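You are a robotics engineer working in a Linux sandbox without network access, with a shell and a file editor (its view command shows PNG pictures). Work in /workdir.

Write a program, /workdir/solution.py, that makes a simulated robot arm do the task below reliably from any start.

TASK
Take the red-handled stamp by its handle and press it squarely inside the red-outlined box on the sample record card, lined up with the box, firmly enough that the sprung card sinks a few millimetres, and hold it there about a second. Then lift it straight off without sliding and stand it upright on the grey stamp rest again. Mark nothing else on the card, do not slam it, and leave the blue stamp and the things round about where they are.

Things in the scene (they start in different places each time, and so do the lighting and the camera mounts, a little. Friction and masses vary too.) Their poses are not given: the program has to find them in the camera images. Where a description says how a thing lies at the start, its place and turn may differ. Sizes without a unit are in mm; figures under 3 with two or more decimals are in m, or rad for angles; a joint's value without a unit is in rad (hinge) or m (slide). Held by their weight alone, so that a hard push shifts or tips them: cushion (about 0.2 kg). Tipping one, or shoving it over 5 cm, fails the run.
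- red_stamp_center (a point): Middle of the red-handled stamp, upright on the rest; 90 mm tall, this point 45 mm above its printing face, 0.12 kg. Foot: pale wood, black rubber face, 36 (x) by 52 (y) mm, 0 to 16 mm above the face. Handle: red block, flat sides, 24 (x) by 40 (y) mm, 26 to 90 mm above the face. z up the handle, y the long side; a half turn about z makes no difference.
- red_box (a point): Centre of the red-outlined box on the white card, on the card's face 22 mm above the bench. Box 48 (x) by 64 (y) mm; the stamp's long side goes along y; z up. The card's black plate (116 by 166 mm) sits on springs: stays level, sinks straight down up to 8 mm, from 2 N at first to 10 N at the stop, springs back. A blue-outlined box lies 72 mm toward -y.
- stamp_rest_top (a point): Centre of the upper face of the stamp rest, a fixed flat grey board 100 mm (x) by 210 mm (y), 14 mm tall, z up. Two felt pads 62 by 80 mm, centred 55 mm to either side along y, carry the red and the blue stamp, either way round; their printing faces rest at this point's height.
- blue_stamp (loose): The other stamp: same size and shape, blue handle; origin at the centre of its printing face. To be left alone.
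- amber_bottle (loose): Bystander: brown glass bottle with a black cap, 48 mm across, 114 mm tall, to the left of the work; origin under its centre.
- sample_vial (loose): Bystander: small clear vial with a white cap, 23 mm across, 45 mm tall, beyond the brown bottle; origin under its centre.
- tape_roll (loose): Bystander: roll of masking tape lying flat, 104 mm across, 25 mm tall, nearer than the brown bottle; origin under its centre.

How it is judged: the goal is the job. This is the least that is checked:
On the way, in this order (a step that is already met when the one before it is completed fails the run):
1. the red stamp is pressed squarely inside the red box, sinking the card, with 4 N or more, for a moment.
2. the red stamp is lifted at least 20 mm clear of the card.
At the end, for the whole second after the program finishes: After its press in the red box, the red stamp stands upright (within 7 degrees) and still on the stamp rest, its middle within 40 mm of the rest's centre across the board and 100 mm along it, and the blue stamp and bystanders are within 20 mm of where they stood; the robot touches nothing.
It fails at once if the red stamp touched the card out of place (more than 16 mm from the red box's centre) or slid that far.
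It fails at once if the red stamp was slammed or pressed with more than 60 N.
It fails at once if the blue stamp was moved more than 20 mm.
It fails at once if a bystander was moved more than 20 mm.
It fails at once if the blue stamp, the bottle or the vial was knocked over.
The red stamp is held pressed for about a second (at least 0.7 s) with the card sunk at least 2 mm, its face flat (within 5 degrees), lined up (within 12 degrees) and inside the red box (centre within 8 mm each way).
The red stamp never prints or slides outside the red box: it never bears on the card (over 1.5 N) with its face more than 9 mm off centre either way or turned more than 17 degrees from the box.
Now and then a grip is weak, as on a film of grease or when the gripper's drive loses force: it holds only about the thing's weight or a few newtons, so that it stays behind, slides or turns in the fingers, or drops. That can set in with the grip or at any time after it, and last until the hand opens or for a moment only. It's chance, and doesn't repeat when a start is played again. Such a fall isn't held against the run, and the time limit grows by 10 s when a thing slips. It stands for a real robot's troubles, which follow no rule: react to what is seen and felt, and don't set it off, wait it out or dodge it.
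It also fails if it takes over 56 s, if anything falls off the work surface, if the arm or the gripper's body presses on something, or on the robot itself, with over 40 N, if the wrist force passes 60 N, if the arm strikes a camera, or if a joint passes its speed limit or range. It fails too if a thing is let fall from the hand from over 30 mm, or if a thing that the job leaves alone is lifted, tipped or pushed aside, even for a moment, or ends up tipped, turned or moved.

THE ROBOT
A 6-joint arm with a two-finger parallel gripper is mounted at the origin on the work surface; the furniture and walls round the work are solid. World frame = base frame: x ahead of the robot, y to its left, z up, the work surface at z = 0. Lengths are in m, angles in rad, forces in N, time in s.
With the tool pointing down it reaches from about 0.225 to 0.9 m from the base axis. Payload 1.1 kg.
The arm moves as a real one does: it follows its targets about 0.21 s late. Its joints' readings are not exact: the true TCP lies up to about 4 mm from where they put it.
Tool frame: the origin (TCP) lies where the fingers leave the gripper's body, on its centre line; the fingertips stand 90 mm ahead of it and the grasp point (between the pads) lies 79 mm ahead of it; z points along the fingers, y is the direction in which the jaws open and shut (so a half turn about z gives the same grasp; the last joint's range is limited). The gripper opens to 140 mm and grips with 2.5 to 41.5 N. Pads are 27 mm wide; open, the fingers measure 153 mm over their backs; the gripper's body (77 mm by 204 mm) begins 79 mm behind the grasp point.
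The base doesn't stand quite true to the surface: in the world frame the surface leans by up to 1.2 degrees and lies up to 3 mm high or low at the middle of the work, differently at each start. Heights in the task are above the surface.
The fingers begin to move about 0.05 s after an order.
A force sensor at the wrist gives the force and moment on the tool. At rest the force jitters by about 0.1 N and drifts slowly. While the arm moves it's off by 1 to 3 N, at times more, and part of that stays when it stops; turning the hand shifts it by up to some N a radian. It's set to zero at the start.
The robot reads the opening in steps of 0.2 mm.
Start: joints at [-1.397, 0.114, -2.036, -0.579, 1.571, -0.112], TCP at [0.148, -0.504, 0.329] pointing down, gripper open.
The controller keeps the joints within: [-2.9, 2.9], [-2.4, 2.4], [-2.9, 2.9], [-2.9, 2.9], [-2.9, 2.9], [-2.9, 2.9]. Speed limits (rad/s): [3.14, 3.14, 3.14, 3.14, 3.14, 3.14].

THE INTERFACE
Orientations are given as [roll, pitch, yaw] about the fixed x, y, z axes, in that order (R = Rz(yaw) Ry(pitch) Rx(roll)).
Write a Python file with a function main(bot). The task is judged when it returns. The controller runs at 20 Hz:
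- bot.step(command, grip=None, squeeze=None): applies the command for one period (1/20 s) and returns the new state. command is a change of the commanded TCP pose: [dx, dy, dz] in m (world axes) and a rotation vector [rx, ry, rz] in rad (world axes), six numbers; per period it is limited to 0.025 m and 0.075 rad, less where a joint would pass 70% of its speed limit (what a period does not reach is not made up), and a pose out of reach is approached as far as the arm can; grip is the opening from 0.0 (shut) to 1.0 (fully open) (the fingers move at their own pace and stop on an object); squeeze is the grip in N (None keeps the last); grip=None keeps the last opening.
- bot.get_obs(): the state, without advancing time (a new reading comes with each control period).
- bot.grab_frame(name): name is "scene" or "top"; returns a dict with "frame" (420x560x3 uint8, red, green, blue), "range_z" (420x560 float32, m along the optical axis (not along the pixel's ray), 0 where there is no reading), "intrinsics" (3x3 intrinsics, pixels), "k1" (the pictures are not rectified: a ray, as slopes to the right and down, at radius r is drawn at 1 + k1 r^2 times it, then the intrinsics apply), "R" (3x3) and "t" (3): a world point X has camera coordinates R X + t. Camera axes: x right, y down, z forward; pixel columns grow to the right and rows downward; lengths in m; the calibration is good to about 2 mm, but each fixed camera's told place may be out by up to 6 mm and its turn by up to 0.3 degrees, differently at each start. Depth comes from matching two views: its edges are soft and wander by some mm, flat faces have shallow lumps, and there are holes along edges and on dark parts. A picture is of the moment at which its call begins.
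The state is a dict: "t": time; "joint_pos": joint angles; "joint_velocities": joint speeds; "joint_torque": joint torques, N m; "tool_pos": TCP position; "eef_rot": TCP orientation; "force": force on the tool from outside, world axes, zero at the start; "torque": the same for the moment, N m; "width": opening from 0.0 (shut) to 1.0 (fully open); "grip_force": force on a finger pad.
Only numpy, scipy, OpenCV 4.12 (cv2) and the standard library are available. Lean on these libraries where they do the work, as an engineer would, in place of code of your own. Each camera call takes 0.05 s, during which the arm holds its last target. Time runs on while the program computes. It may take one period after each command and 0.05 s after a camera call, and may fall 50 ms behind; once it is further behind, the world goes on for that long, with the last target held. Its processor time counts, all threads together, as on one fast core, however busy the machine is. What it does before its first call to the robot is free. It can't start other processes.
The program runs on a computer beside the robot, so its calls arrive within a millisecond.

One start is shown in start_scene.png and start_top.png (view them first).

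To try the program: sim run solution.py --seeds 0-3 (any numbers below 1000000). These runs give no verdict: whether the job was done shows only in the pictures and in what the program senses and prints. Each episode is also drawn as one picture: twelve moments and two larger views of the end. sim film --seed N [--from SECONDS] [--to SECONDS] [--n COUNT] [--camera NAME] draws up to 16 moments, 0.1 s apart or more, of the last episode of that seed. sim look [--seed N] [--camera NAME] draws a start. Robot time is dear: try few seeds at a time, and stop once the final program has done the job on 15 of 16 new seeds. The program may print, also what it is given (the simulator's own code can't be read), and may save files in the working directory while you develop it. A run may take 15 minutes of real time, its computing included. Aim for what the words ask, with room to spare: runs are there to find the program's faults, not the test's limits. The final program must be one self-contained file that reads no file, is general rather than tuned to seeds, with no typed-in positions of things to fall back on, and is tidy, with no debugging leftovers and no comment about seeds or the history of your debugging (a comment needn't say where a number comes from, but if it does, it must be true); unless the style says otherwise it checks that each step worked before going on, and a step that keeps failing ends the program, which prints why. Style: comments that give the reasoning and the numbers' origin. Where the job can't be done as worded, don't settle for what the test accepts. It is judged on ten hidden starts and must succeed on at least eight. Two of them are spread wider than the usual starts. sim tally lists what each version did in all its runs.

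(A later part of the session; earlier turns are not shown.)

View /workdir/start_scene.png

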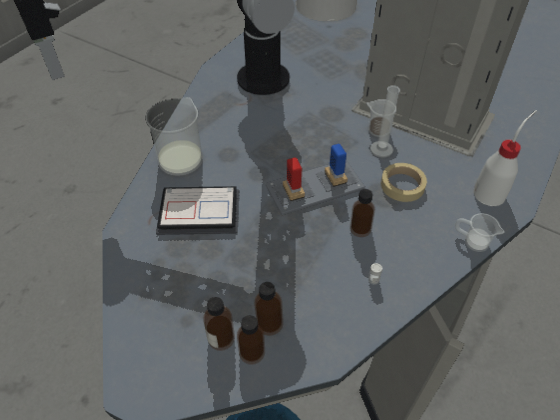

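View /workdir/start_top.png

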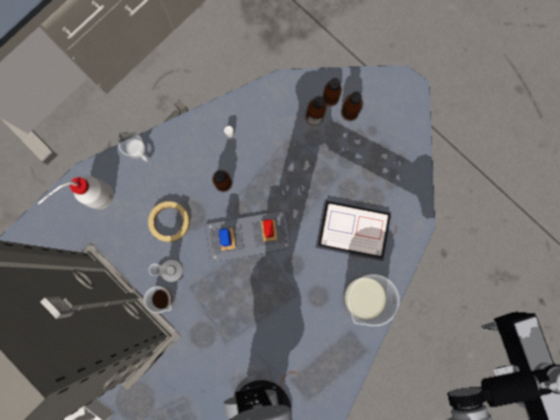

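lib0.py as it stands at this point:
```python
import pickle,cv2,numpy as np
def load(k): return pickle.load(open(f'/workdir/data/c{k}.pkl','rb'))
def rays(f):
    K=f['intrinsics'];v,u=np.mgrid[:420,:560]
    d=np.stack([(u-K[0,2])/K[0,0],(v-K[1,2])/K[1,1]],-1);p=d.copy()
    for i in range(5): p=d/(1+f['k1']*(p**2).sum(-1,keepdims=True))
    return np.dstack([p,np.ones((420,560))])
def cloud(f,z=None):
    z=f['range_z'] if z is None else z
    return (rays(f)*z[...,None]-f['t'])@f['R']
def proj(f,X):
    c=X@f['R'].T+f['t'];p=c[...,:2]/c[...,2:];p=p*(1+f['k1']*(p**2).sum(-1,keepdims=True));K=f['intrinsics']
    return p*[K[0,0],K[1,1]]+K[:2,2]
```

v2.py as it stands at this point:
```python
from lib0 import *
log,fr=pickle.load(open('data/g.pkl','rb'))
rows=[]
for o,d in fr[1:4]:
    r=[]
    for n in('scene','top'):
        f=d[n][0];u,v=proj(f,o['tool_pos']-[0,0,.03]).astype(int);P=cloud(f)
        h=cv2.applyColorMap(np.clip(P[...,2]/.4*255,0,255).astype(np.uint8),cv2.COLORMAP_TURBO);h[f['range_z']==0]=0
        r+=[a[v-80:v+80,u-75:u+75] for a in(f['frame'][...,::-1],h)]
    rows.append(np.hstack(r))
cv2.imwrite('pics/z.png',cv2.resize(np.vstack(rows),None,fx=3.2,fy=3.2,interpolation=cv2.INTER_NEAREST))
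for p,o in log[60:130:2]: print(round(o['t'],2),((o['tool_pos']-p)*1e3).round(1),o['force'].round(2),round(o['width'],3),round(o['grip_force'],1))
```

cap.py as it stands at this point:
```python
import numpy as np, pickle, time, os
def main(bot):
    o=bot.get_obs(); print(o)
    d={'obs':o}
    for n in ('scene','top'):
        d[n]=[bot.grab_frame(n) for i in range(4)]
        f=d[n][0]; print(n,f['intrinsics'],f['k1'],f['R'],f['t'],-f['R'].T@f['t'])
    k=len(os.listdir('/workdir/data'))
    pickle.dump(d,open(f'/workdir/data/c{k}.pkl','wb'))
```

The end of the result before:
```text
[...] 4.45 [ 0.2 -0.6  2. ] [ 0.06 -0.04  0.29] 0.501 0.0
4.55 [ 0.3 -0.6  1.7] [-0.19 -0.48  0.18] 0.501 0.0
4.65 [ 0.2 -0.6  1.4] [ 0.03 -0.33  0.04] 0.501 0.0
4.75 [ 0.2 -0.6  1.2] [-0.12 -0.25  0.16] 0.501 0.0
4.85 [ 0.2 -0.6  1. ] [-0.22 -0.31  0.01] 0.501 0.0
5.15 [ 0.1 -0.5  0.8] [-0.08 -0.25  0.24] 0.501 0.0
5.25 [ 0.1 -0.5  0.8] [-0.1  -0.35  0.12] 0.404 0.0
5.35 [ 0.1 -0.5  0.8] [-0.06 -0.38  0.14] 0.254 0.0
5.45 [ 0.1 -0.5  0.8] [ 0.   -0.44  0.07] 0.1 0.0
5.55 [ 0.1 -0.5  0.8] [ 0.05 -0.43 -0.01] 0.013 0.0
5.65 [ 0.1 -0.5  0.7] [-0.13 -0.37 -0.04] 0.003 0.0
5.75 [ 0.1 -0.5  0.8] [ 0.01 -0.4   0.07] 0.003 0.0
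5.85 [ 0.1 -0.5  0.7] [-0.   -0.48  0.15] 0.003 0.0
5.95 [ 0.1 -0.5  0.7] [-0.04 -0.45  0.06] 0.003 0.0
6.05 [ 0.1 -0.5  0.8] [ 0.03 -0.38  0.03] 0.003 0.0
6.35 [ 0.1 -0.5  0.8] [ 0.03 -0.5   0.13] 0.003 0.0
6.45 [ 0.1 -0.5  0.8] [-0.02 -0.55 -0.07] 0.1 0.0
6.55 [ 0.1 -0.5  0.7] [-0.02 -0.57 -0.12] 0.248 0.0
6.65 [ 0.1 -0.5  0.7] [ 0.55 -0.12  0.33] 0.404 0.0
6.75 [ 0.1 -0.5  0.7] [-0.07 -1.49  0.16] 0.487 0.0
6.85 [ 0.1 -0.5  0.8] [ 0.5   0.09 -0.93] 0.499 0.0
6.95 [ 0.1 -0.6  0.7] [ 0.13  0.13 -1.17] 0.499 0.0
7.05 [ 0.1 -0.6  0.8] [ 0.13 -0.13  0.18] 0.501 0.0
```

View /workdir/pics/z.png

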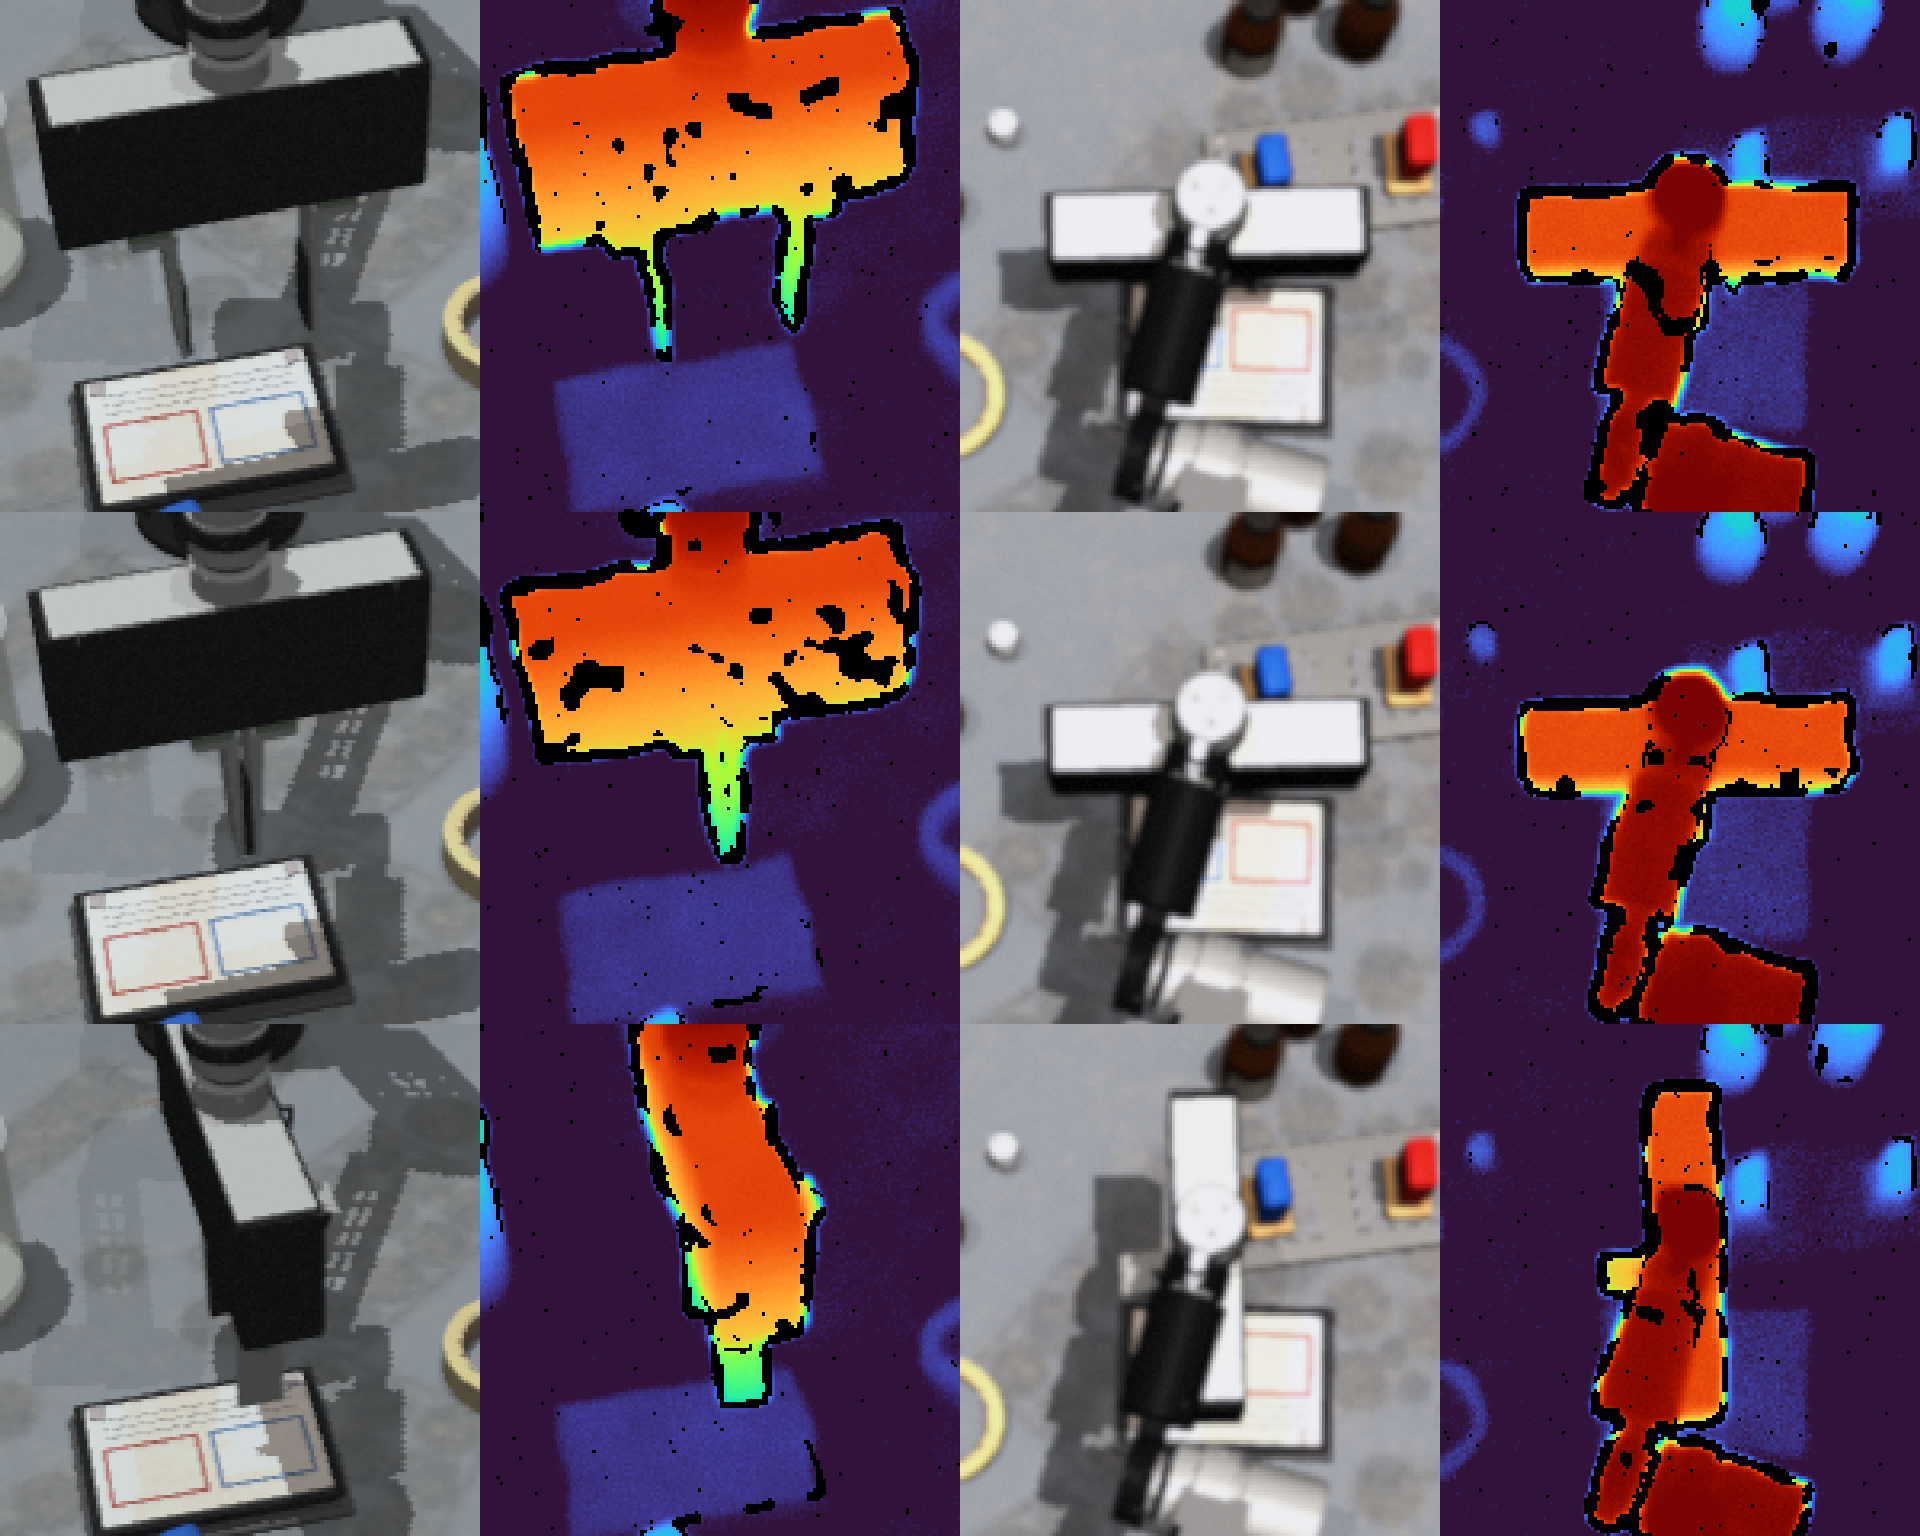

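```bash
cd /workdir; cat > v2.py <<'E'
from lib0 import *
from scipy.spatial.transform import Rotation as Ro
log,fr=pickle.load(open('data/g.pkl','rb'))
rows=[]
for o,d in fr[0:4]:
    r=[];R=Ro.from_euler('xyz',o['eef_rot']).as_matrix()
    for n in('scene','top'):
        f=d[n][0];P=(cloud(f)-o['tool_pos'])@R
        m=(f['frame'].min(-1)>150)&(abs(P[...,0])<.02)&(abs(P[...,1])>.05)&(abs(P[...,1])<.09)&(abs(P[...,2]+.09)<.04)
        h=np.median(P[m][:,2]);print(n,h,f['frame'][m].mean(0))
        a,b=np.mgrid[-.06:.06:.0005,-.12:.12:.0005];X=np.dstack([a,b,a*0+h])@R.T+o['tool_pos'];uv=proj(f,X).astype(np.float32)
        im=cv2.remap(f['frame'],uv,None,cv2.INTER_LINEAR);r.append(im[...,::-1])
        g=im[...,1].astype(float);w=g>(g[100:140,380:400].mean()+20)/2
        for cols in(slice(70,130),slice(350,410)):
            pr=np.diff(g[:,cols].mean(1));print('  x',a[np.argmax(pr[40:120])+40,0].round(4),a[np.argmin(pr[120:200])+120,0].round(4))
        pr=np.diff(g[100:140].mean(0));print('  y',b[0,np.argmax(pr[:100])].round(4),b[0,np.argmin(pr[380:])+380].round(4))
    rows.append(np.hstack(r))
cv2.imwrite('pics/z.png',np.vstack(rows))
r=[]
for k,(x,y) in [(5,(285,180)),(2,(315,220)),(3,(130,215)),(1,(230,185))]:
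    r.append(load(k)['scene'][0]['frame'][y:y+60,x:x+40,::-1])
cv2.imwrite('pics/h.png',cv2.resize(np.hstack(r),None,fx=11,fy=11,interpolation=cv2.INTER_NEAREST))
print(r[0][:,19,::-1][8:48].tolist());print(r[1][20,:,::-1][5:28].tolist())
E
python3 v2.py
```

View /workdir/pics/z.png

View /workdir/pics/h.png

```text
scene -0.10393949144859983 [191.46766169 195.09121061 193.2039801 ]
  x -0.02 0.0195
  x -0.019 0.0205
  y -0.096 0.097
top -0.09953629747670889 [235.8267148  236.22141998 239.67749699]
  x -0.0225 0.019
  x -0.023 0.0175
  y -0.099 0.0955
scene -0.10366422218357313 [191.94361526 195.56218905 193.67661692]
  x -0.0215 0.019
  x -0.02 0.02
  y -0.0965 0.097
top -0.09888144280976223 [236.19220056 236.62534819 240.47632312]
  x -0.0235 0.0185
  x -0.0225 0.019
  y -0.0975 0.0965
scene -0.10335207282773162 [191.91836735 195.49659864 193.64795918]
  x -0.022 0.018
  x -0.021 0.019
  y -0.096 0.097
top -0.0989801714955354 [236.54623044 236.9829303  240.83072546]
  x -0.023 0.0185
  x -0.022 0.0185
  y -0.098 0.096
scene -0.10538414733943649 [183.75550661 187.2246696  185.40969163]
  x -0.019 0.021
  x -0.0335 0.0215
  y -0.0975 0.095
top -0.09994430427840507 [233.30139721 233.73652695 234.75648703]
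  x -0.0215 0.018
  x -0.0015 0.018
  y -0.0955 0.0985
[[184, 56, 55], [185, 55, 53], [186, 57, 56], [186, 57, 56], [186, 56, 56], [186, 56, 55], [185, 57, 54], [186, 57, 55], [185, 57, 54], [186, 57, 55], [185, 56, 54], [181, 56, 54], [173, 56, 54], [138, 50, 49], [98, 43, 43], [92, 41, 41], [92, 43, 43], [92, 42, 43], [91, 41, 41], [90, 41, 41], [91, 41, 42], [91, 42, 41], [91, 43, 43], [90, 42, 42], [90, 42, 42], [91, 44, 43], [91, 44, 44], [89, 41, 42], [88, 41, 41], [89, 42, 43], [88, 42, 43], [85, 51, 51], [76, 72, 74], [73, 73, 75], [91, 82, 72], [136, 113, 86], [176, 143, 107], [179, 149, 110], [114, 95, 73], [99, 83, 66]]
[[114, 118, 121], [113, 117, 121], [113, 117, 121], [101, 104, 108], [60, 61, 63], [47, 20, 21], [79, 23, 23], [110, 30, 29], [140, 39, 36], [159, 43, 40], [164, 46, 42], [165, 46, 42], [167, 47, 44], [168, 48, 44], [169, 49, 46], [170, 48, 46], [170, 48, 45], [169, 46, 44], [149, 59, 60], [110, 98, 104], [116, 124, 132], [116, 123, 132], [117, 125, 134]]
```

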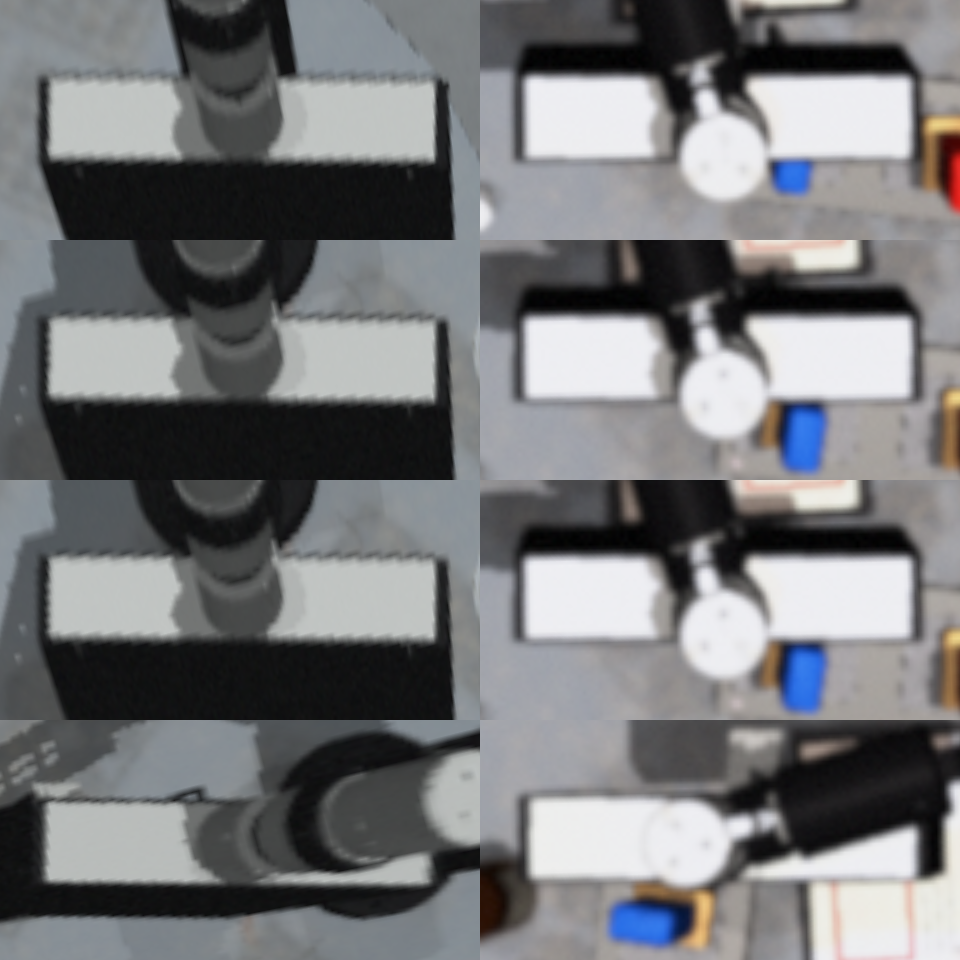

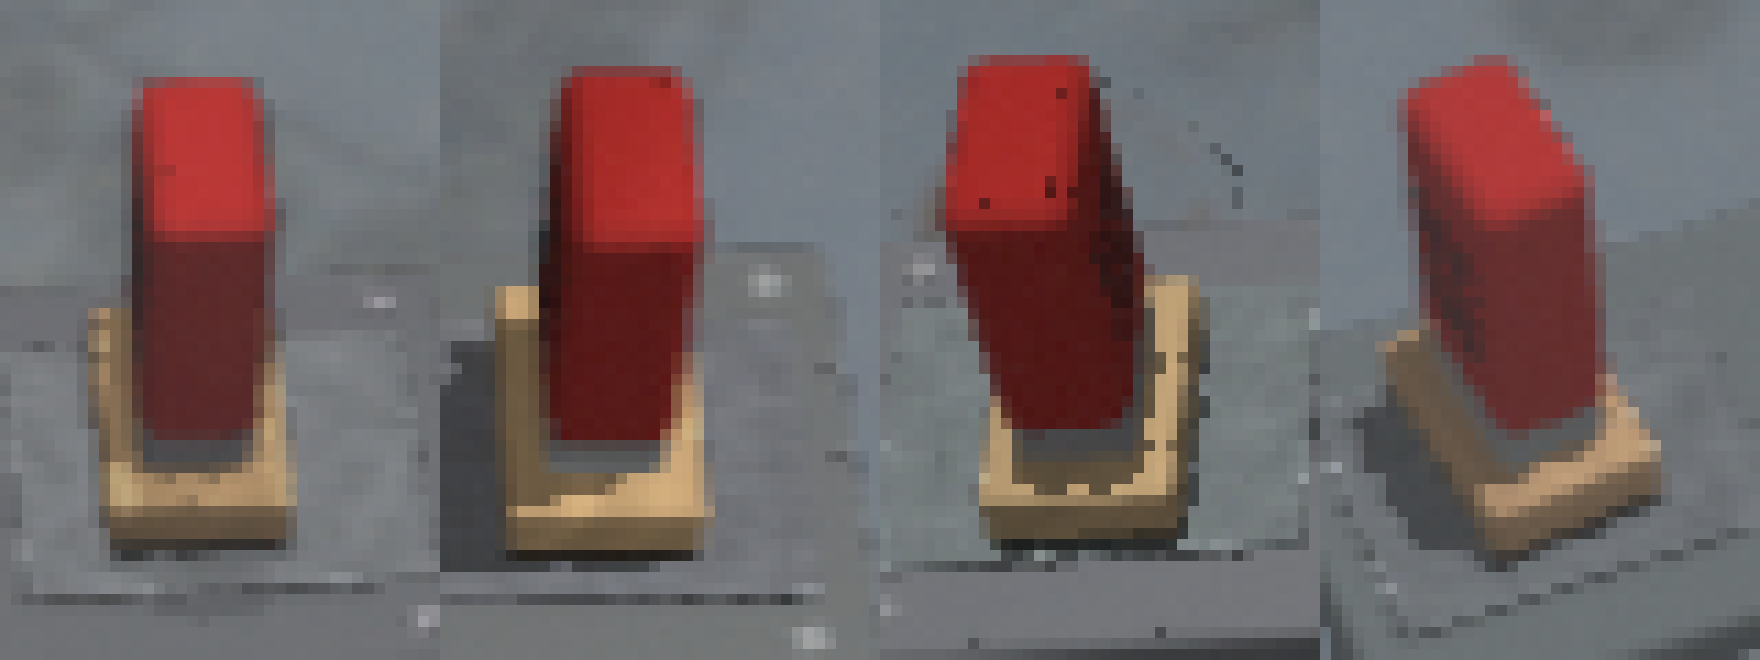

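```bash
cd /workdir; cat > p1.py <<'E'
"""Stamp the red box on the record card and stand the stamp back on its rest.

The face has to land within 8 mm, but each camera may be out by more than that and the arm by
4 mm. So nothing rests on absolute calibration: both cameras are tied to the bench and to each
other, the hand is tied to the cameras, and the held stamp is then steered onto the box by looking
at it. The grip may go weak at any time, so every step checks the stamp and, if it has slipped,
the program finds it again and takes it up afresh.

All poses are 4x4 matrices in the bench frame: the robot's frame, levelled so that the bench is
z = 0. A stamp's pose is that of its printing face, the hand's that of its grasp point.
"""
import itertools

import cv2
import numpy as np
from scipy.optimize import least_squares
from scipy.spatial import cKDTree
from scipy.spatial.transform import Rotation

cv2.setNumThreads(1)

DT = 0.05
UP = np.array([0.0, 0.0, 1.0])

# Sizes from the task sheet. A block is (low corner, high corner) in its owner's frame.
CARD_Z, REST_Z = 0.022, 0.014
BOX_SIZE = np.array([0.048, 0.064])
BLUE_BOX_Y = -0.072
HANDLE = np.array([[-0.012, -0.020, 0.026], [0.012, 0.020, 0.090]])
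WOOD = np.array([[-0.018, -0.026, 0.003], [0.018, 0.026, 0.016]])  # above ~3 mm of black rubber
STAMP = np.array([[-0.018, -0.026, 0.0], [0.018, 0.026, 0.090]])
TCP_TO_GRASP, FINGERTIP, PAD_HALF, FULL_OPENING = 0.079, 0.011, 0.0135, 0.140

# Measured in camera pictures of the hand: the white plate on the back of the gripper's body.
PLATE_SIZE = np.array([0.041, 0.194])
PLATE_BACK = 0.1015 + TCP_TO_GRASP
BODY = np.array([[-0.039, -0.102, -PLATE_BACK], [0.039, 0.102, -TCP_TO_GRASP]])


class Failed(Exception):
    """The job cannot go on."""


# ---------------------------------------------------------------------------------- geometry

def pose(position=(0, 0, 0), rotvec=(0, 0, 0)):
    T = np.eye(4)
    T[:3, :3] = cv2.Rodrigues(np.array(rotvec, float))[0]
    T[:3, 3] = position
    return T


def standing(xy, z, yaw):
    return pose([xy[0], xy[1], z], yaw * UP)


def shifted(T, by):
    return pose(by) @ T


def apply(T, points):
    return points @ T[:3, :3].T + T[:3, 3]


inv = np.linalg.inv


def rotvec_of(T):
    return Rotation.from_matrix(T[:3, :3]).as_rotvec()


def yaw_of(T):
    return np.arctan2(T[1, 0], T[0, 0])


def tilt_of(T):
    return np.arccos(np.clip(T[2, 2], -1, 1))


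def nearest_turn(angle, to, period=np.pi):
    """The angle, give or take whole periods, that is closest to another."""
    return angle + period * np.round((to - angle) / period)


CORNER_PICKS = np.array(list(itertools.product((0, 1), repeat=3)))


def corners(block):
    return block[CORNER_PICKS, [0, 1, 2]]


def block_distance(points, block):
    """Signed distance of points from a block (of any dimension), negative inside."""
    q = np.maximum(block[0] - points, points - block[1])
    return np.linalg.norm(np.maximum(q, 0), axis=-1) + np.minimum(q.max(-1), 0)


def finger_blocks(opening):
    """The two fingers in the hand's frame; they thicken to about 10 mm above their tips."""
    near, far = opening / 2, opening / 2 + 0.010
    return [np.array([[-PAD_HALF, lo, -TCP_TO_GRASP], [PAD_HALF, hi, FINGERTIP]])
            for lo, hi in ((near, far), (-far, -near))]


# ----------------------------------------------------------------------------------- cameras

class Camera:
    """A fixed camera with its latest picture; `extrinsic` takes bench to camera coordinates."""

    def __init__(self, bot, name):
        self.bot, self.name = bot, name
        frame = bot.grab_frame(name)
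        K, self.k1 = frame["intrinsics"], frame["k1"]
        self.focal, self.centre = np.array([K[0, 0], K[1, 1]]), K[:2, 2]
        self.extrinsic = np.eye(4)
        self.extrinsic[:3, :3], self.extrinsic[:3, 3] = frame["R"], frame["t"]
        rows, cols = frame["range_z"].shape
        drawn = (np.dstack(np.meshgrid(np.arange(cols), np.arange(rows))) - self.centre) / self.focal
        slopes = drawn
        for _ in range(2):  # the distortion is under 2 %, so two rounds undo it
            slopes = drawn / (1 + self.k1 * (slopes ** 2).sum(-1, keepdims=True))
        self.rays = np.dstack([slopes, np.ones((rows, cols))]).astype(np.float32)
        self.rgb = self.depth = None

    def shoot(self, count=1):
        """Take a picture, averaging several against the depth's noise of about 3 mm."""
        frames = [self.bot.grab_frame(self.name) for _ in range(count)]
        self.rgb = sum(f["frame"].astype(np.float32) for f in frames) / count
        readings = sum((f["range_z"] > 0).astype(np.float32) for f in frames)
        self.depth = sum(f["range_z"] for f in frames) / np.maximum(readings, 1)

    def correct(self, T):
        """From now on, report at T x what was reported at x."""
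        self.extrinsic = self.extrinsic @ inv(T)

    def points(self, mask):
        mask = mask & (self.depth > 0)
        return apply(inv(self.extrinsic), self.rays[mask] * self.depth[mask][:, None])

    def sparse_points(self, step):
        mask = np.zeros(self.depth.shape, bool)
        mask[::step, ::step] = True
        return self.points(mask)

    def project(self, points):
        c = apply(self.extrinsic, points)
        slopes = c[..., :2] / c[..., 2:]
        return slopes * (1 + self.k1 * (slopes ** 2).sum(-1, keepdims=True)) * self.focal + self.centre

    def sample(self, image, points):
        """The image's values where a 2-D array of points is drawn."""
        return cv2.remap(image, self.project(points).astype(np.float32), None, cv2.INTER_LINEAR)

    def outline(self, T, block):
        """A block's silhouette as a convex polygon of pixels."""
        pixels = self.project(apply(T, corners(block)))
        return pixels[cv2.convexHull(pixels.astype(np.float32), returnPoints=False)[:, 0]]


def polygon_distance(pixels, polygon):
    """Distance of pixels outside a convex polygon's edges, negative inside."""
    edges = np.roll(polygon, -1, axis=0) - polygon
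    normals = edges[:, ::-1] * [1, -1] / (np.linalg.norm(edges, axis=1, keepdims=True) + 1e-9)
    return (pixels @ normals.T - (polygon * normals).sum(1)).max(1)


def grid(xs, ys, z):
    x, y = np.meshgrid(xs, ys, indexing="ij")
    return np.dstack([x, y, np.full_like(x, z)])


def fit_bench(camera):
    """The bench as (a, b, c) of z = a x + b y + c, from the low points within the arm's reach."""
    p = camera.sparse_points(4)
    radius = np.hypot(p[:, 0], p[:, 1])
    p = p[(radius > 0.3) & (radius < 0.85) & (abs(p[:, 1]) < p[:, 0]) & (abs(p[:, 2]) < 0.03)]
    if len(p) < 200:
        raise Failed(f"the {camera.name} camera does not see the bench")
    A, keep = np.c_[p[:, :2], np.ones(len(p))], np.ones(len(p), bool)
    for band in (0.012, 0.008, 0.005, 0.004, 0.004):  # narrowing drops the rest and the card
        plane = np.linalg.lstsq(A[keep], p[keep, 2], rcond=None)[0]
        keep = abs(A @ plane - p[:, 2]) < band
    return plane, p[keep, :2].mean(0)


def levelling(plane, pivot):
    """The move that lays a plane onto z = 0 and leaves its point over `pivot` in place."""
    normal = np.array([-plane[0], -plane[1], 1.0])
    turn = pose(rotvec=np.cross(normal / np.linalg.norm(normal), UP))
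    return pose([*pivot, 0]) @ turn @ pose(-np.array([*pivot, plane @ [*pivot, 1]]))


def find_card(camera):
    """Rough pose of the white card: a bright patch of its size, at its height."""
    step = 0.003
    xs, ys = np.arange(0.2, 0.9, step), np.arange(-0.6, 0.6, step)
    cells = grid(xs, ys, CARD_Z)
    grey = camera.sample(camera.rgb, cells).mean(-1)
    level = abs(camera.sample(camera.depth, cells) - apply(camera.extrinsic, cells)[..., 2]) < 0.008
    level = cv2.medianBlur(level.astype(np.uint8), 5) > 0
    best = None
    # The black plate rings the card, so some threshold cuts it out under any lighting.
    for threshold in range(60, 240, 15):
        bright = ((grey > threshold) & level).astype(np.uint8)
        for contour in cv2.findContours(bright, cv2.RETR_EXTERNAL, cv2.CHAIN_APPROX_SIMPLE)[0]:
            if len(contour) < 4:
                continue
            (col, row), sides, angle = cv2.minAreaRect(contour)
            # The card is the 116 by 166 mm plate less a rim of about 8 mm.
            if abs(np.sort(sides) * step - [0.100, 0.150]).max() > 0.018:
                continue
            fill = cv2.contourArea(contour) / np.prod(sides)
            if fill > 0.7 and (best is None or threshold + 100 * fill > best[0]):
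                yaw = -np.radians(angle) + (np.pi / 2 if sides[0] < sides[1] else 0)
                best = threshold + 100 * fill, standing([xs[0] + row * step, ys[0] + col * step], CARD_Z, yaw)
    if best is None:
        raise Failed("the record card is not to be seen")
    return best[1]


def fit_box(camera, card):
    """Pose of the red box from the ink of both outlines, or None if they are not well seen."""
    cells = apply(card, grid(np.arange(-0.048, 0.0481, 0.001), np.arange(-0.074, 0.0741, 0.001), 0))
    rgb = camera.sample(camera.rgb, cells).reshape(-1, 3)
    xy = cells.reshape(-1, 3)[:, :2]
    rgb = rgb / np.median(rgb, axis=0)  # against the paper, which takes out the light's tint
    on_paper = rgb.max(1) > 0.6
    inks = []
    for strength in (rgb[:, 0] - rgb[:, 1:].max(1), rgb[:, 2] - rgb[:, 0]):
        strength = strength * on_paper
        inked = strength > max(0.025, 0.35 * np.percentile(strength, 98))
        if inked.sum() < 150:
            return None
        inks.append((xy[inked], np.sqrt(strength[inked] / strength[inked].mean())))
    outline = np.array([-BOX_SIZE, BOX_SIZE]) / 2

    def misfit(x):
        turn = pose(rotvec=x[2] * UP)[:2, :2]
        return np.concatenate([weight * block_distance((p - x[:2]) @ turn - [0, y], outline + x[3] * np.array([[-1], [1]]))
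                               for (p, weight), y in zip(inks, (0, BLUE_BOX_Y))])

    red, blue = (np.median(p, axis=0) for p, _ in inks)
    yaw = nearest_turn(yaw_of(card), np.arctan2(blue[0] - red[0], red[1] - blue[1]))
    # The fourth unknown is how far the line's middle lies outside the box's nominal edge.
    fit = least_squares(misfit, [*inks[0][0].mean(0), yaw, 0], loss="soft_l1", f_scale=0.002,
                        x_scale=[0.001, 0.001, 0.02, 0.001])
    if np.median(abs(fit.fun)) > 0.002 or abs(fit.x[3]) > 0.004:
        return None
    return standing(fit.x[:2], CARD_Z, fit.x[2])


def is_red(rgb):
    """The handle's red has green and blue alike; brown glass and wood have more green."""
    r, g, b = np.moveaxis(rgb, -1, 0)
    return (r > 1.45 * g + 4) & (r > 1.35 * b) & (g - b < 0.22 * (r - g))


def is_wood(rgb):
    r, g, b = np.moveaxis(rgb, -1, 0)
    return (r - b > 0.25 * r + 2) & (g - b > 0.1 * r) & (g > 0.62 * r) & (g < 0.93 * r)


def red_things(camera):
    """Point clouds of the red patches that are low enough to be the stamp, largest first."""
    mask = cv2.morphologyEx(is_red(camera.rgb).astype(np.uint8), cv2.MORPH_OPEN, np.ones((3, 3)))
    count, labels, stats, _ = cv2.connectedComponentsWithStats(mask)
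    things = [camera.points(labels == i) for i in range(1, count) if stats[i, cv2.CC_STAT_AREA] >= 40]
    return sorted((p for p in things if len(p) >= 20 and 0 < np.median(p[:, 2]) < 0.125), key=len, reverse=True)


class StampView:
    """What one camera shows of the stamp around a point: colour outlines and handle depth."""

    ZOOM, RADIUS = 2, 48  # half-pixel outlines, in a window reaching about 100 mm each way

    def __init__(self, camera, around, hidden_by=()):
        self.camera = camera
        size = np.array(camera.depth.shape[::-1])
        low = np.clip(np.round(camera.project(around)).astype(int) - self.RADIUS, 0, size - 2 * self.RADIUS)
        window = np.s_[low[1]:low[1] + 2 * self.RADIUS, low[0]:low[0] + 2 * self.RADIUS]
        self.origin = low - 0.5 + 0.5 / self.ZOOM
        rgb = cv2.resize(camera.rgb[window], None, fx=self.ZOOM, fy=self.ZOOM)
        # Opening removes the box's thin red line and the colour fringes along edges.
        self.masks = [cv2.morphologyEx(test(rgb).astype(np.uint8), cv2.MORPH_OPEN, np.ones((k, k)))
                      for test, k in ((is_red, 5), (is_wood, 3))]
        hidden = np.zeros_like(self.masks[0])
        for T, block in hidden_by:
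            hidden |= self.draw(T, block)
        self.clear = cv2.dilate(hidden, np.ones((5, 5))) == 0
        self.edges = [self.edge_pixels(mask) for mask in self.masks]
        inner = np.zeros(camera.depth.shape, bool)  # depth is smeared within ~2 pixels of an edge
        inner[window] = (cv2.erode(self.masks[0], np.ones((9, 9))) & self.clear)[::self.ZOOM, ::self.ZOOM]
        cloud = camera.points(inner)
        cloud = cloud[np.linalg.norm(cloud - around, axis=1) < 0.09]
        self.cloud = cloud[::len(cloud) // 30 + 1]

    def edge_pixels(self, mask):
        """Midpoints between neighbouring pixels on either side of the mask's edge."""
        across = np.argwhere((mask[:, 1:] != mask[:, :-1]) & self.clear[:, 1:]) + [0, 0.5]
        down = np.argwhere((mask[1:] != mask[:-1]) & self.clear[1:]) + [0.5, 0]
        return np.vstack([across, down])[:, ::-1] / self.ZOOM + self.origin

    def draw(self, T, block):
        polygon = (self.camera.outline(T, block) - self.origin) * self.ZOOM
        canvas = np.zeros_like(self.masks[0])
        return cv2.fillConvexPoly(canvas, np.round(polygon * 16).astype(np.int32), 1, shift=4)

    def select(self, T, gate):
        """Keep the edges that belong to the stamp if it lies about at T."""
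        handle = self.camera.outline(T, HANDLE)
        red, wood = self.edges
        self.red = red[polygon_distance(red, handle) < gate][::2]
        # Where handle and collar cover the foot, the wood's edge is not the foot's outline.
        column = self.camera.outline(T, HANDLE - [[0, 0, 0.010], [0, 0, 0]])
        self.wood = wood[(polygon_distance(wood, self.camera.outline(T, WOOD)) < gate)
                         & (polygon_distance(wood, column) > 1.2)][::2]

    def misfit(self, T):
        """Residuals in pixels (about 2 mm); depth is lumpy, so it counts for half."""
        return np.concatenate([polygon_distance(self.red, self.camera.outline(T, HANDLE)),
                               polygon_distance(self.wood, self.camera.outline(T, WOOD)),
                               block_distance(apply(inv(T), self.cloud), HANDLE) / 0.004])

    def overlap(self, T):
        """Pixels that the stamp at T and the picture share, and that either of them covers."""
        handle = self.draw(T, HANDLE)
        foot = self.draw(T, WOOD) & ~self.draw(T, HANDLE - [[0, 0, 0.010], [0, 0, 0]])
        near = (cv2.dilate(handle | foot, np.ones((21, 21))) > 0) & self.clear
        pairs = list(zip((handle, foot), self.masks))
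        return np.array([sum((a & b)[near].sum() for a, b in pairs), sum((a | b)[near].sum() for a, b in pairs)])


def fit_stamp(views, guess, spread):
    """Refine a stamp pose. `spread` is how far it may be out: shift and turn in its own axes.

    Returns the pose and how well it matches the pictures, from 0 to 1.
    """
    spread = np.array(spread, float)
    free = np.flatnonzero(spread)
    middle = pose([0, 0, 0.045])

    def placed(x):
        change = np.zeros(6)
        change[free] = x * spread[free]
        return guess @ middle @ pose(change[:3], change[3:]) @ inv(middle)

    def misfit(x):
        T = placed(x)
        return np.concatenate([view.misfit(T) for view in views] + [x])

    x = np.zeros(len(free))
    for gate, loss, scale in ((12, "soft_l1", 2.0), (3, "cauchy", 0.7)):
        for view in views:
            view.select(placed(x), gate)
        x = least_squares(misfit, x, loss=loss, f_scale=scale, ftol=1e-3, max_nfev=15).x
    shared, either = sum(view.overlap(placed(x)) for view in views)
    # A corner of the stamp proves nothing: ask for a third of what a free view shows.
    return placed(x), shared / max(either, 700)


def fit_standing_stamp(camera):
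    """The red stamp as it stands on the rest at the start, or None."""
    best = None, 0.55
    for cloud in red_things(camera):
        top = cloud[cloud[:, 2] > REST_Z + 0.075]
        if len(top) < 15:
            continue
        xy = top[:, :2].mean(0)
        view = StampView(camera, np.array([*xy, REST_Z + 0.045]))
        for yaw in (0, np.pi / 3, 2 * np.pi / 3):
            fit = fit_stamp([view], standing(xy, REST_Z, yaw), [0.01, 0.01, 0, 0, 0, 0.5])
            best = max(best, fit, key=lambda f: f[1])
    return best[0]


def find_plate(camera, hand):
    """How far the gripper's white back plate lies from where `hand` puts it, or None."""
    p = apply(inv(hand), camera.points(camera.rgb.min(-1) > 90))
    p = p[(abs(p[:, 0]) < 0.012) & (abs(abs(p[:, 1]) - 0.07) < 0.015) & (abs(p[:, 2] + PLATE_BACK) < 0.02)]
    if len(p) < 40:
        return None
    z = np.median(p[:, 2])
    xs, ys = np.arange(-0.04, 0.04, 0.0005), np.arange(-0.12, 0.12, 0.0005)
    grey = camera.sample(camera.rgb, apply(hand, grid(xs, ys, z))).mean(-1)
    # The arm hides the plate's middle, so only the sides of its two ends are used.
    profiles = grey[:, abs(abs(ys) - 0.07) < 0.015].mean(1), grey[abs(xs) < 0.010].mean(0)
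    offset = []
    for axis, profile, size in zip((xs, ys), profiles, PLATE_SIZE):
        slope = np.gradient(cv2.GaussianBlur(profile[None], (0, 0), 2)[0])
        rise = axis[np.argmax(np.where(abs(axis + size / 2) < 0.016, slope, -np.inf))]
        fall = axis[np.argmin(np.where(abs(axis - size / 2) < 0.016, slope, np.inf))]
        if abs(fall - rise - size) > 0.004:
            return None
        offset.append((rise + fall) / 2)
    return hand[:3, :3] @ [*offset, z + PLATE_BACK]
E
cat > t1.py <<'E'
from p1 import *
import pickle,time
np.set_printoptions(precision=1,suppress=True)
class B:
    def __init__(s,d): s.d=d;s.i=0
    def grab_frame(s,n): s.i+=1;return s.d[n][s.i%len(s.d[n])]
def overlay(c,T,z=5,R=40):
    u,v=np.round(c.project(apply(T,np.array([0,0,.045])))).astype(int)-R
    im=cv2.resize(c.rgb[v:v+2*R,u:u+2*R,::-1].astype(np.uint8),None,fx=z,fy=z,interpolation=cv2.INTER_NEAREST)
    for b in(HANDLE,WOOD): cv2.polylines(im,[np.round(((c.outline(T,b)-[u,v]+.5)*z-.5)*16).astype(np.int32)],True,(0,255,0),1,cv2.LINE_AA,4)
    return im
if __name__=='__main__':
  ims=[]
  for k in range(10):
    b=B(pickle.load(open(f'data/c{k}.pkl','rb')));t=time.process_time()
    cs=[Camera(b,n) for n in('top','scene')];res=[]
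    for c in cs:
        c.shoot(3);c.correct(levelling(*fit_bench(c)))
    t1=time.process_time()
    card=find_card(cs[0]);t2=time.process_time()
    for c in cs:
        box=fit_box(c,card);s=fit_standing_stamp(c)
        v=StampView(c,apply(s,np.array([0,0,.045])));s6,q=fit_stamp([v],s,[.01,.01,.01,.2,.2,.2]);e=inv(s)@s6
        res.append(np.r_[box[:2,3]*1e3,np.degrees(yaw_of(box))%180,(s-box)[:2,3]*1e3,np.degrees(yaw_of(s))%180])
        print('   ',c.name,res[-1],'6dof',e[:3,3]*1e3,np.degrees(rotvec_of(e)),round(q,2),apply(inv(box),card[:3,3])*1e3)
        ims.append(overlay(c,s))
    print(k,res[0]-res[1],round(t1-t,2),round(t2-t1,2),round(time.process_time()-t2,2))
  cv2.imwrite('pics/z.png',np.vstack([np.hstack(ims[i:i+4]) for i in range(0,16,4)]))
E
OMP_NUM_THREADS=1 python3 t1.py
```

View /workdir/pics/z.png

```text
    top [ 454.  -326.   171.1  -11.1  303.2  105.5] 6dof [ 1.8  0.1 -1. ] [ 0.6 -5.2 -2.6] 0.6 [ 12.  -36.2   0. ]
    scene [ 462.2 -333.3  171.2  -11.7  304.2   99.2] 6dof [ 1.4  3.7 -2.6] [ 3.3 -1.1  0.6] 0.81 [ 21.1 -42.2   0. ]
0 [-8.2  7.2 -0.1  0.6 -1.   6.2] 0.05 0.02 0.14
    top [ 590.2 -362.1  166.   -96.3  225.    99.4] 6dof [ 0.7 -0.4 -4. ] [ 0.4 -2.1  3. ] 0.76 [ 12.3 -36.5   0. ]
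    scene [ 581.8 -359.2  166.   -99.5  228.9   94.3] 6dof [ 2.2  3.4 -1.5] [ 4.7 -2.3  1.5] 0.75 [  3.5 -35.8   0. ]
1 [ 8.3 -2.8  0.   3.2 -3.9  5.2] 0.05 0.02 0.13
    top [ 496.9 -333.6  168.2  143.2  333.7   75.1] 6dof [-0.4  0.8  0.8] [ 4.3  0.4 -0.7] 0.67 [ 12.4 -36.    0. ]
    scene [ 492.5 -329.1  168.5  141.2  333.4   72.4] 6dof [ 0.5  1.7 -1.8] [2.  0.4 3.1] 0.77 [  7.1 -32.5   0. ]
2 [ 4.3 -4.5 -0.3  2.   0.3  2.8] 0.06 0.02 0.18
    top [ 563.   -82.4    2.4  -41.5 -247.7   73. ] 6dof [ 1.3 -0.5 -2.4] [ 0.2 -3.4  4.9] 0.69 [ 12.2 -35.5   0. ]
    scene [ 560.8  -78.     2.4  -42.  -245.6   84.9] 6dof [-1.3  1.7 -0.2] [ 2.5  1.7 -2.3] 0.83 [ 10.1 -31.    0. ]
3 [  2.3  -4.5  -0.1   0.4  -2.1 -11.8] 0.05 0.01 0.14
    top [ 500.7 -157.   176.9  145.1 -118.5   84.3] 6dof [ 1.  -0.2 -2.1] [-0.2 -2.1  2.7] 0.69 [ 11.9 -35.7   0. ]
    scene [ 501.5 -160.   177.3  143.9 -115.1   93.7] 6dof [-0.4  2.8 -2.2] [ 3.1  0.4 -0.1] 0.83 [ 12.6 -38.7   0. ]
4 [-0.8  3.  -0.4  1.2 -3.4 -9.4] 0.04 0.02 0.18
    top [ 540.3 -306.1  167.6   -1.1  294.7   79.9] 6dof [ 0.3 -0.4 -2.2] [-0.4 -0.2 -0.3] 0.72 [ 12.  -35.9   0. ]
    scene [ 542.7 -310.3  168.3   -6.1  296.2   75.4] 6dof [ 0.4  2.6 -1. ] [ 4.2 -0.8 -0.8] 0.8 [ 14.8 -39.6   0. ]
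5 [-2.5  4.2 -0.7  4.9 -1.5  4.5] 0.04 0.02 0.13
    top [ 584.7 -349.2  176.5  -14.4  314.4   77.5] 6dof [ 0.7 -1.  -2. ] [-1.6 -0.6  0.2] 0.74 [ 12.  -35.6   0. ]
    scene [ 586.6 -347.2  176.9  -17.2  314.6   76.7] 6dof [ 0.2  3.7 -1.5] [ 5.  -0.5 -0.6] 0.8 [ 13.6 -33.6   0. ]
6 [-1.9 -2.  -0.3  2.8 -0.2  0.8] 0.05 0.02 0.17
    top [ 463.3  -30.7  172.3    8.7 -230.8   92.3] 6dof [ 1.3 -0.3  0.7] [ 0.1 -2.9  1.5] 0.71 [ 12.1 -36.3   0. ]
    scene [ 456.9  -27.   172.     5.9 -229.    92.5] 6dof [ 0.2  3.8 -1.9] [ 4.2 -0.2  0.1] 0.8 [  5.5 -33.4   0. ]
7 [ 6.3 -3.7  0.3  2.8 -1.8 -0.2] 0.05 0.02 0.18
    top [ 643.1 -216.8    7.7 -201.    56.4   90.5] 6dof [ 2.  -0.6 -0.6] [-0.1 -5.2  2.7] 0.67 [ 12.3 -36.    0. ]
    scene [ 634.3 -214.6    7.9 -201.3   58.4   89.5] 6dof [ 0.2  3.2 -0.8] [ 4.6 -0.4 -0.6] 0.79 [  3.7 -32.8   0. ]
8 [ 8.9 -2.1 -0.2  0.3 -2.   1. ] 0.05 0.02 0.12
    top [ 543.9 -242.7  173.    32.6  286.5   87.4] 6dof [-0.5 -5.3 -0.7] [-3.9  0.6 -2. ] 0.69 [ 11.9 -36.1   0. ]
    scene [ 550.9 -241.   172.7   30.9  288.4   80.1] 6dof [ 4.4  2.6 -0.2] [ 5.  -5.6 -6.5] 0.71 [ 18.7 -33.5   0. ]
9 [-6.9 -1.7  0.2  1.7 -1.8  7.3] 0.04 0.02 0.17
```

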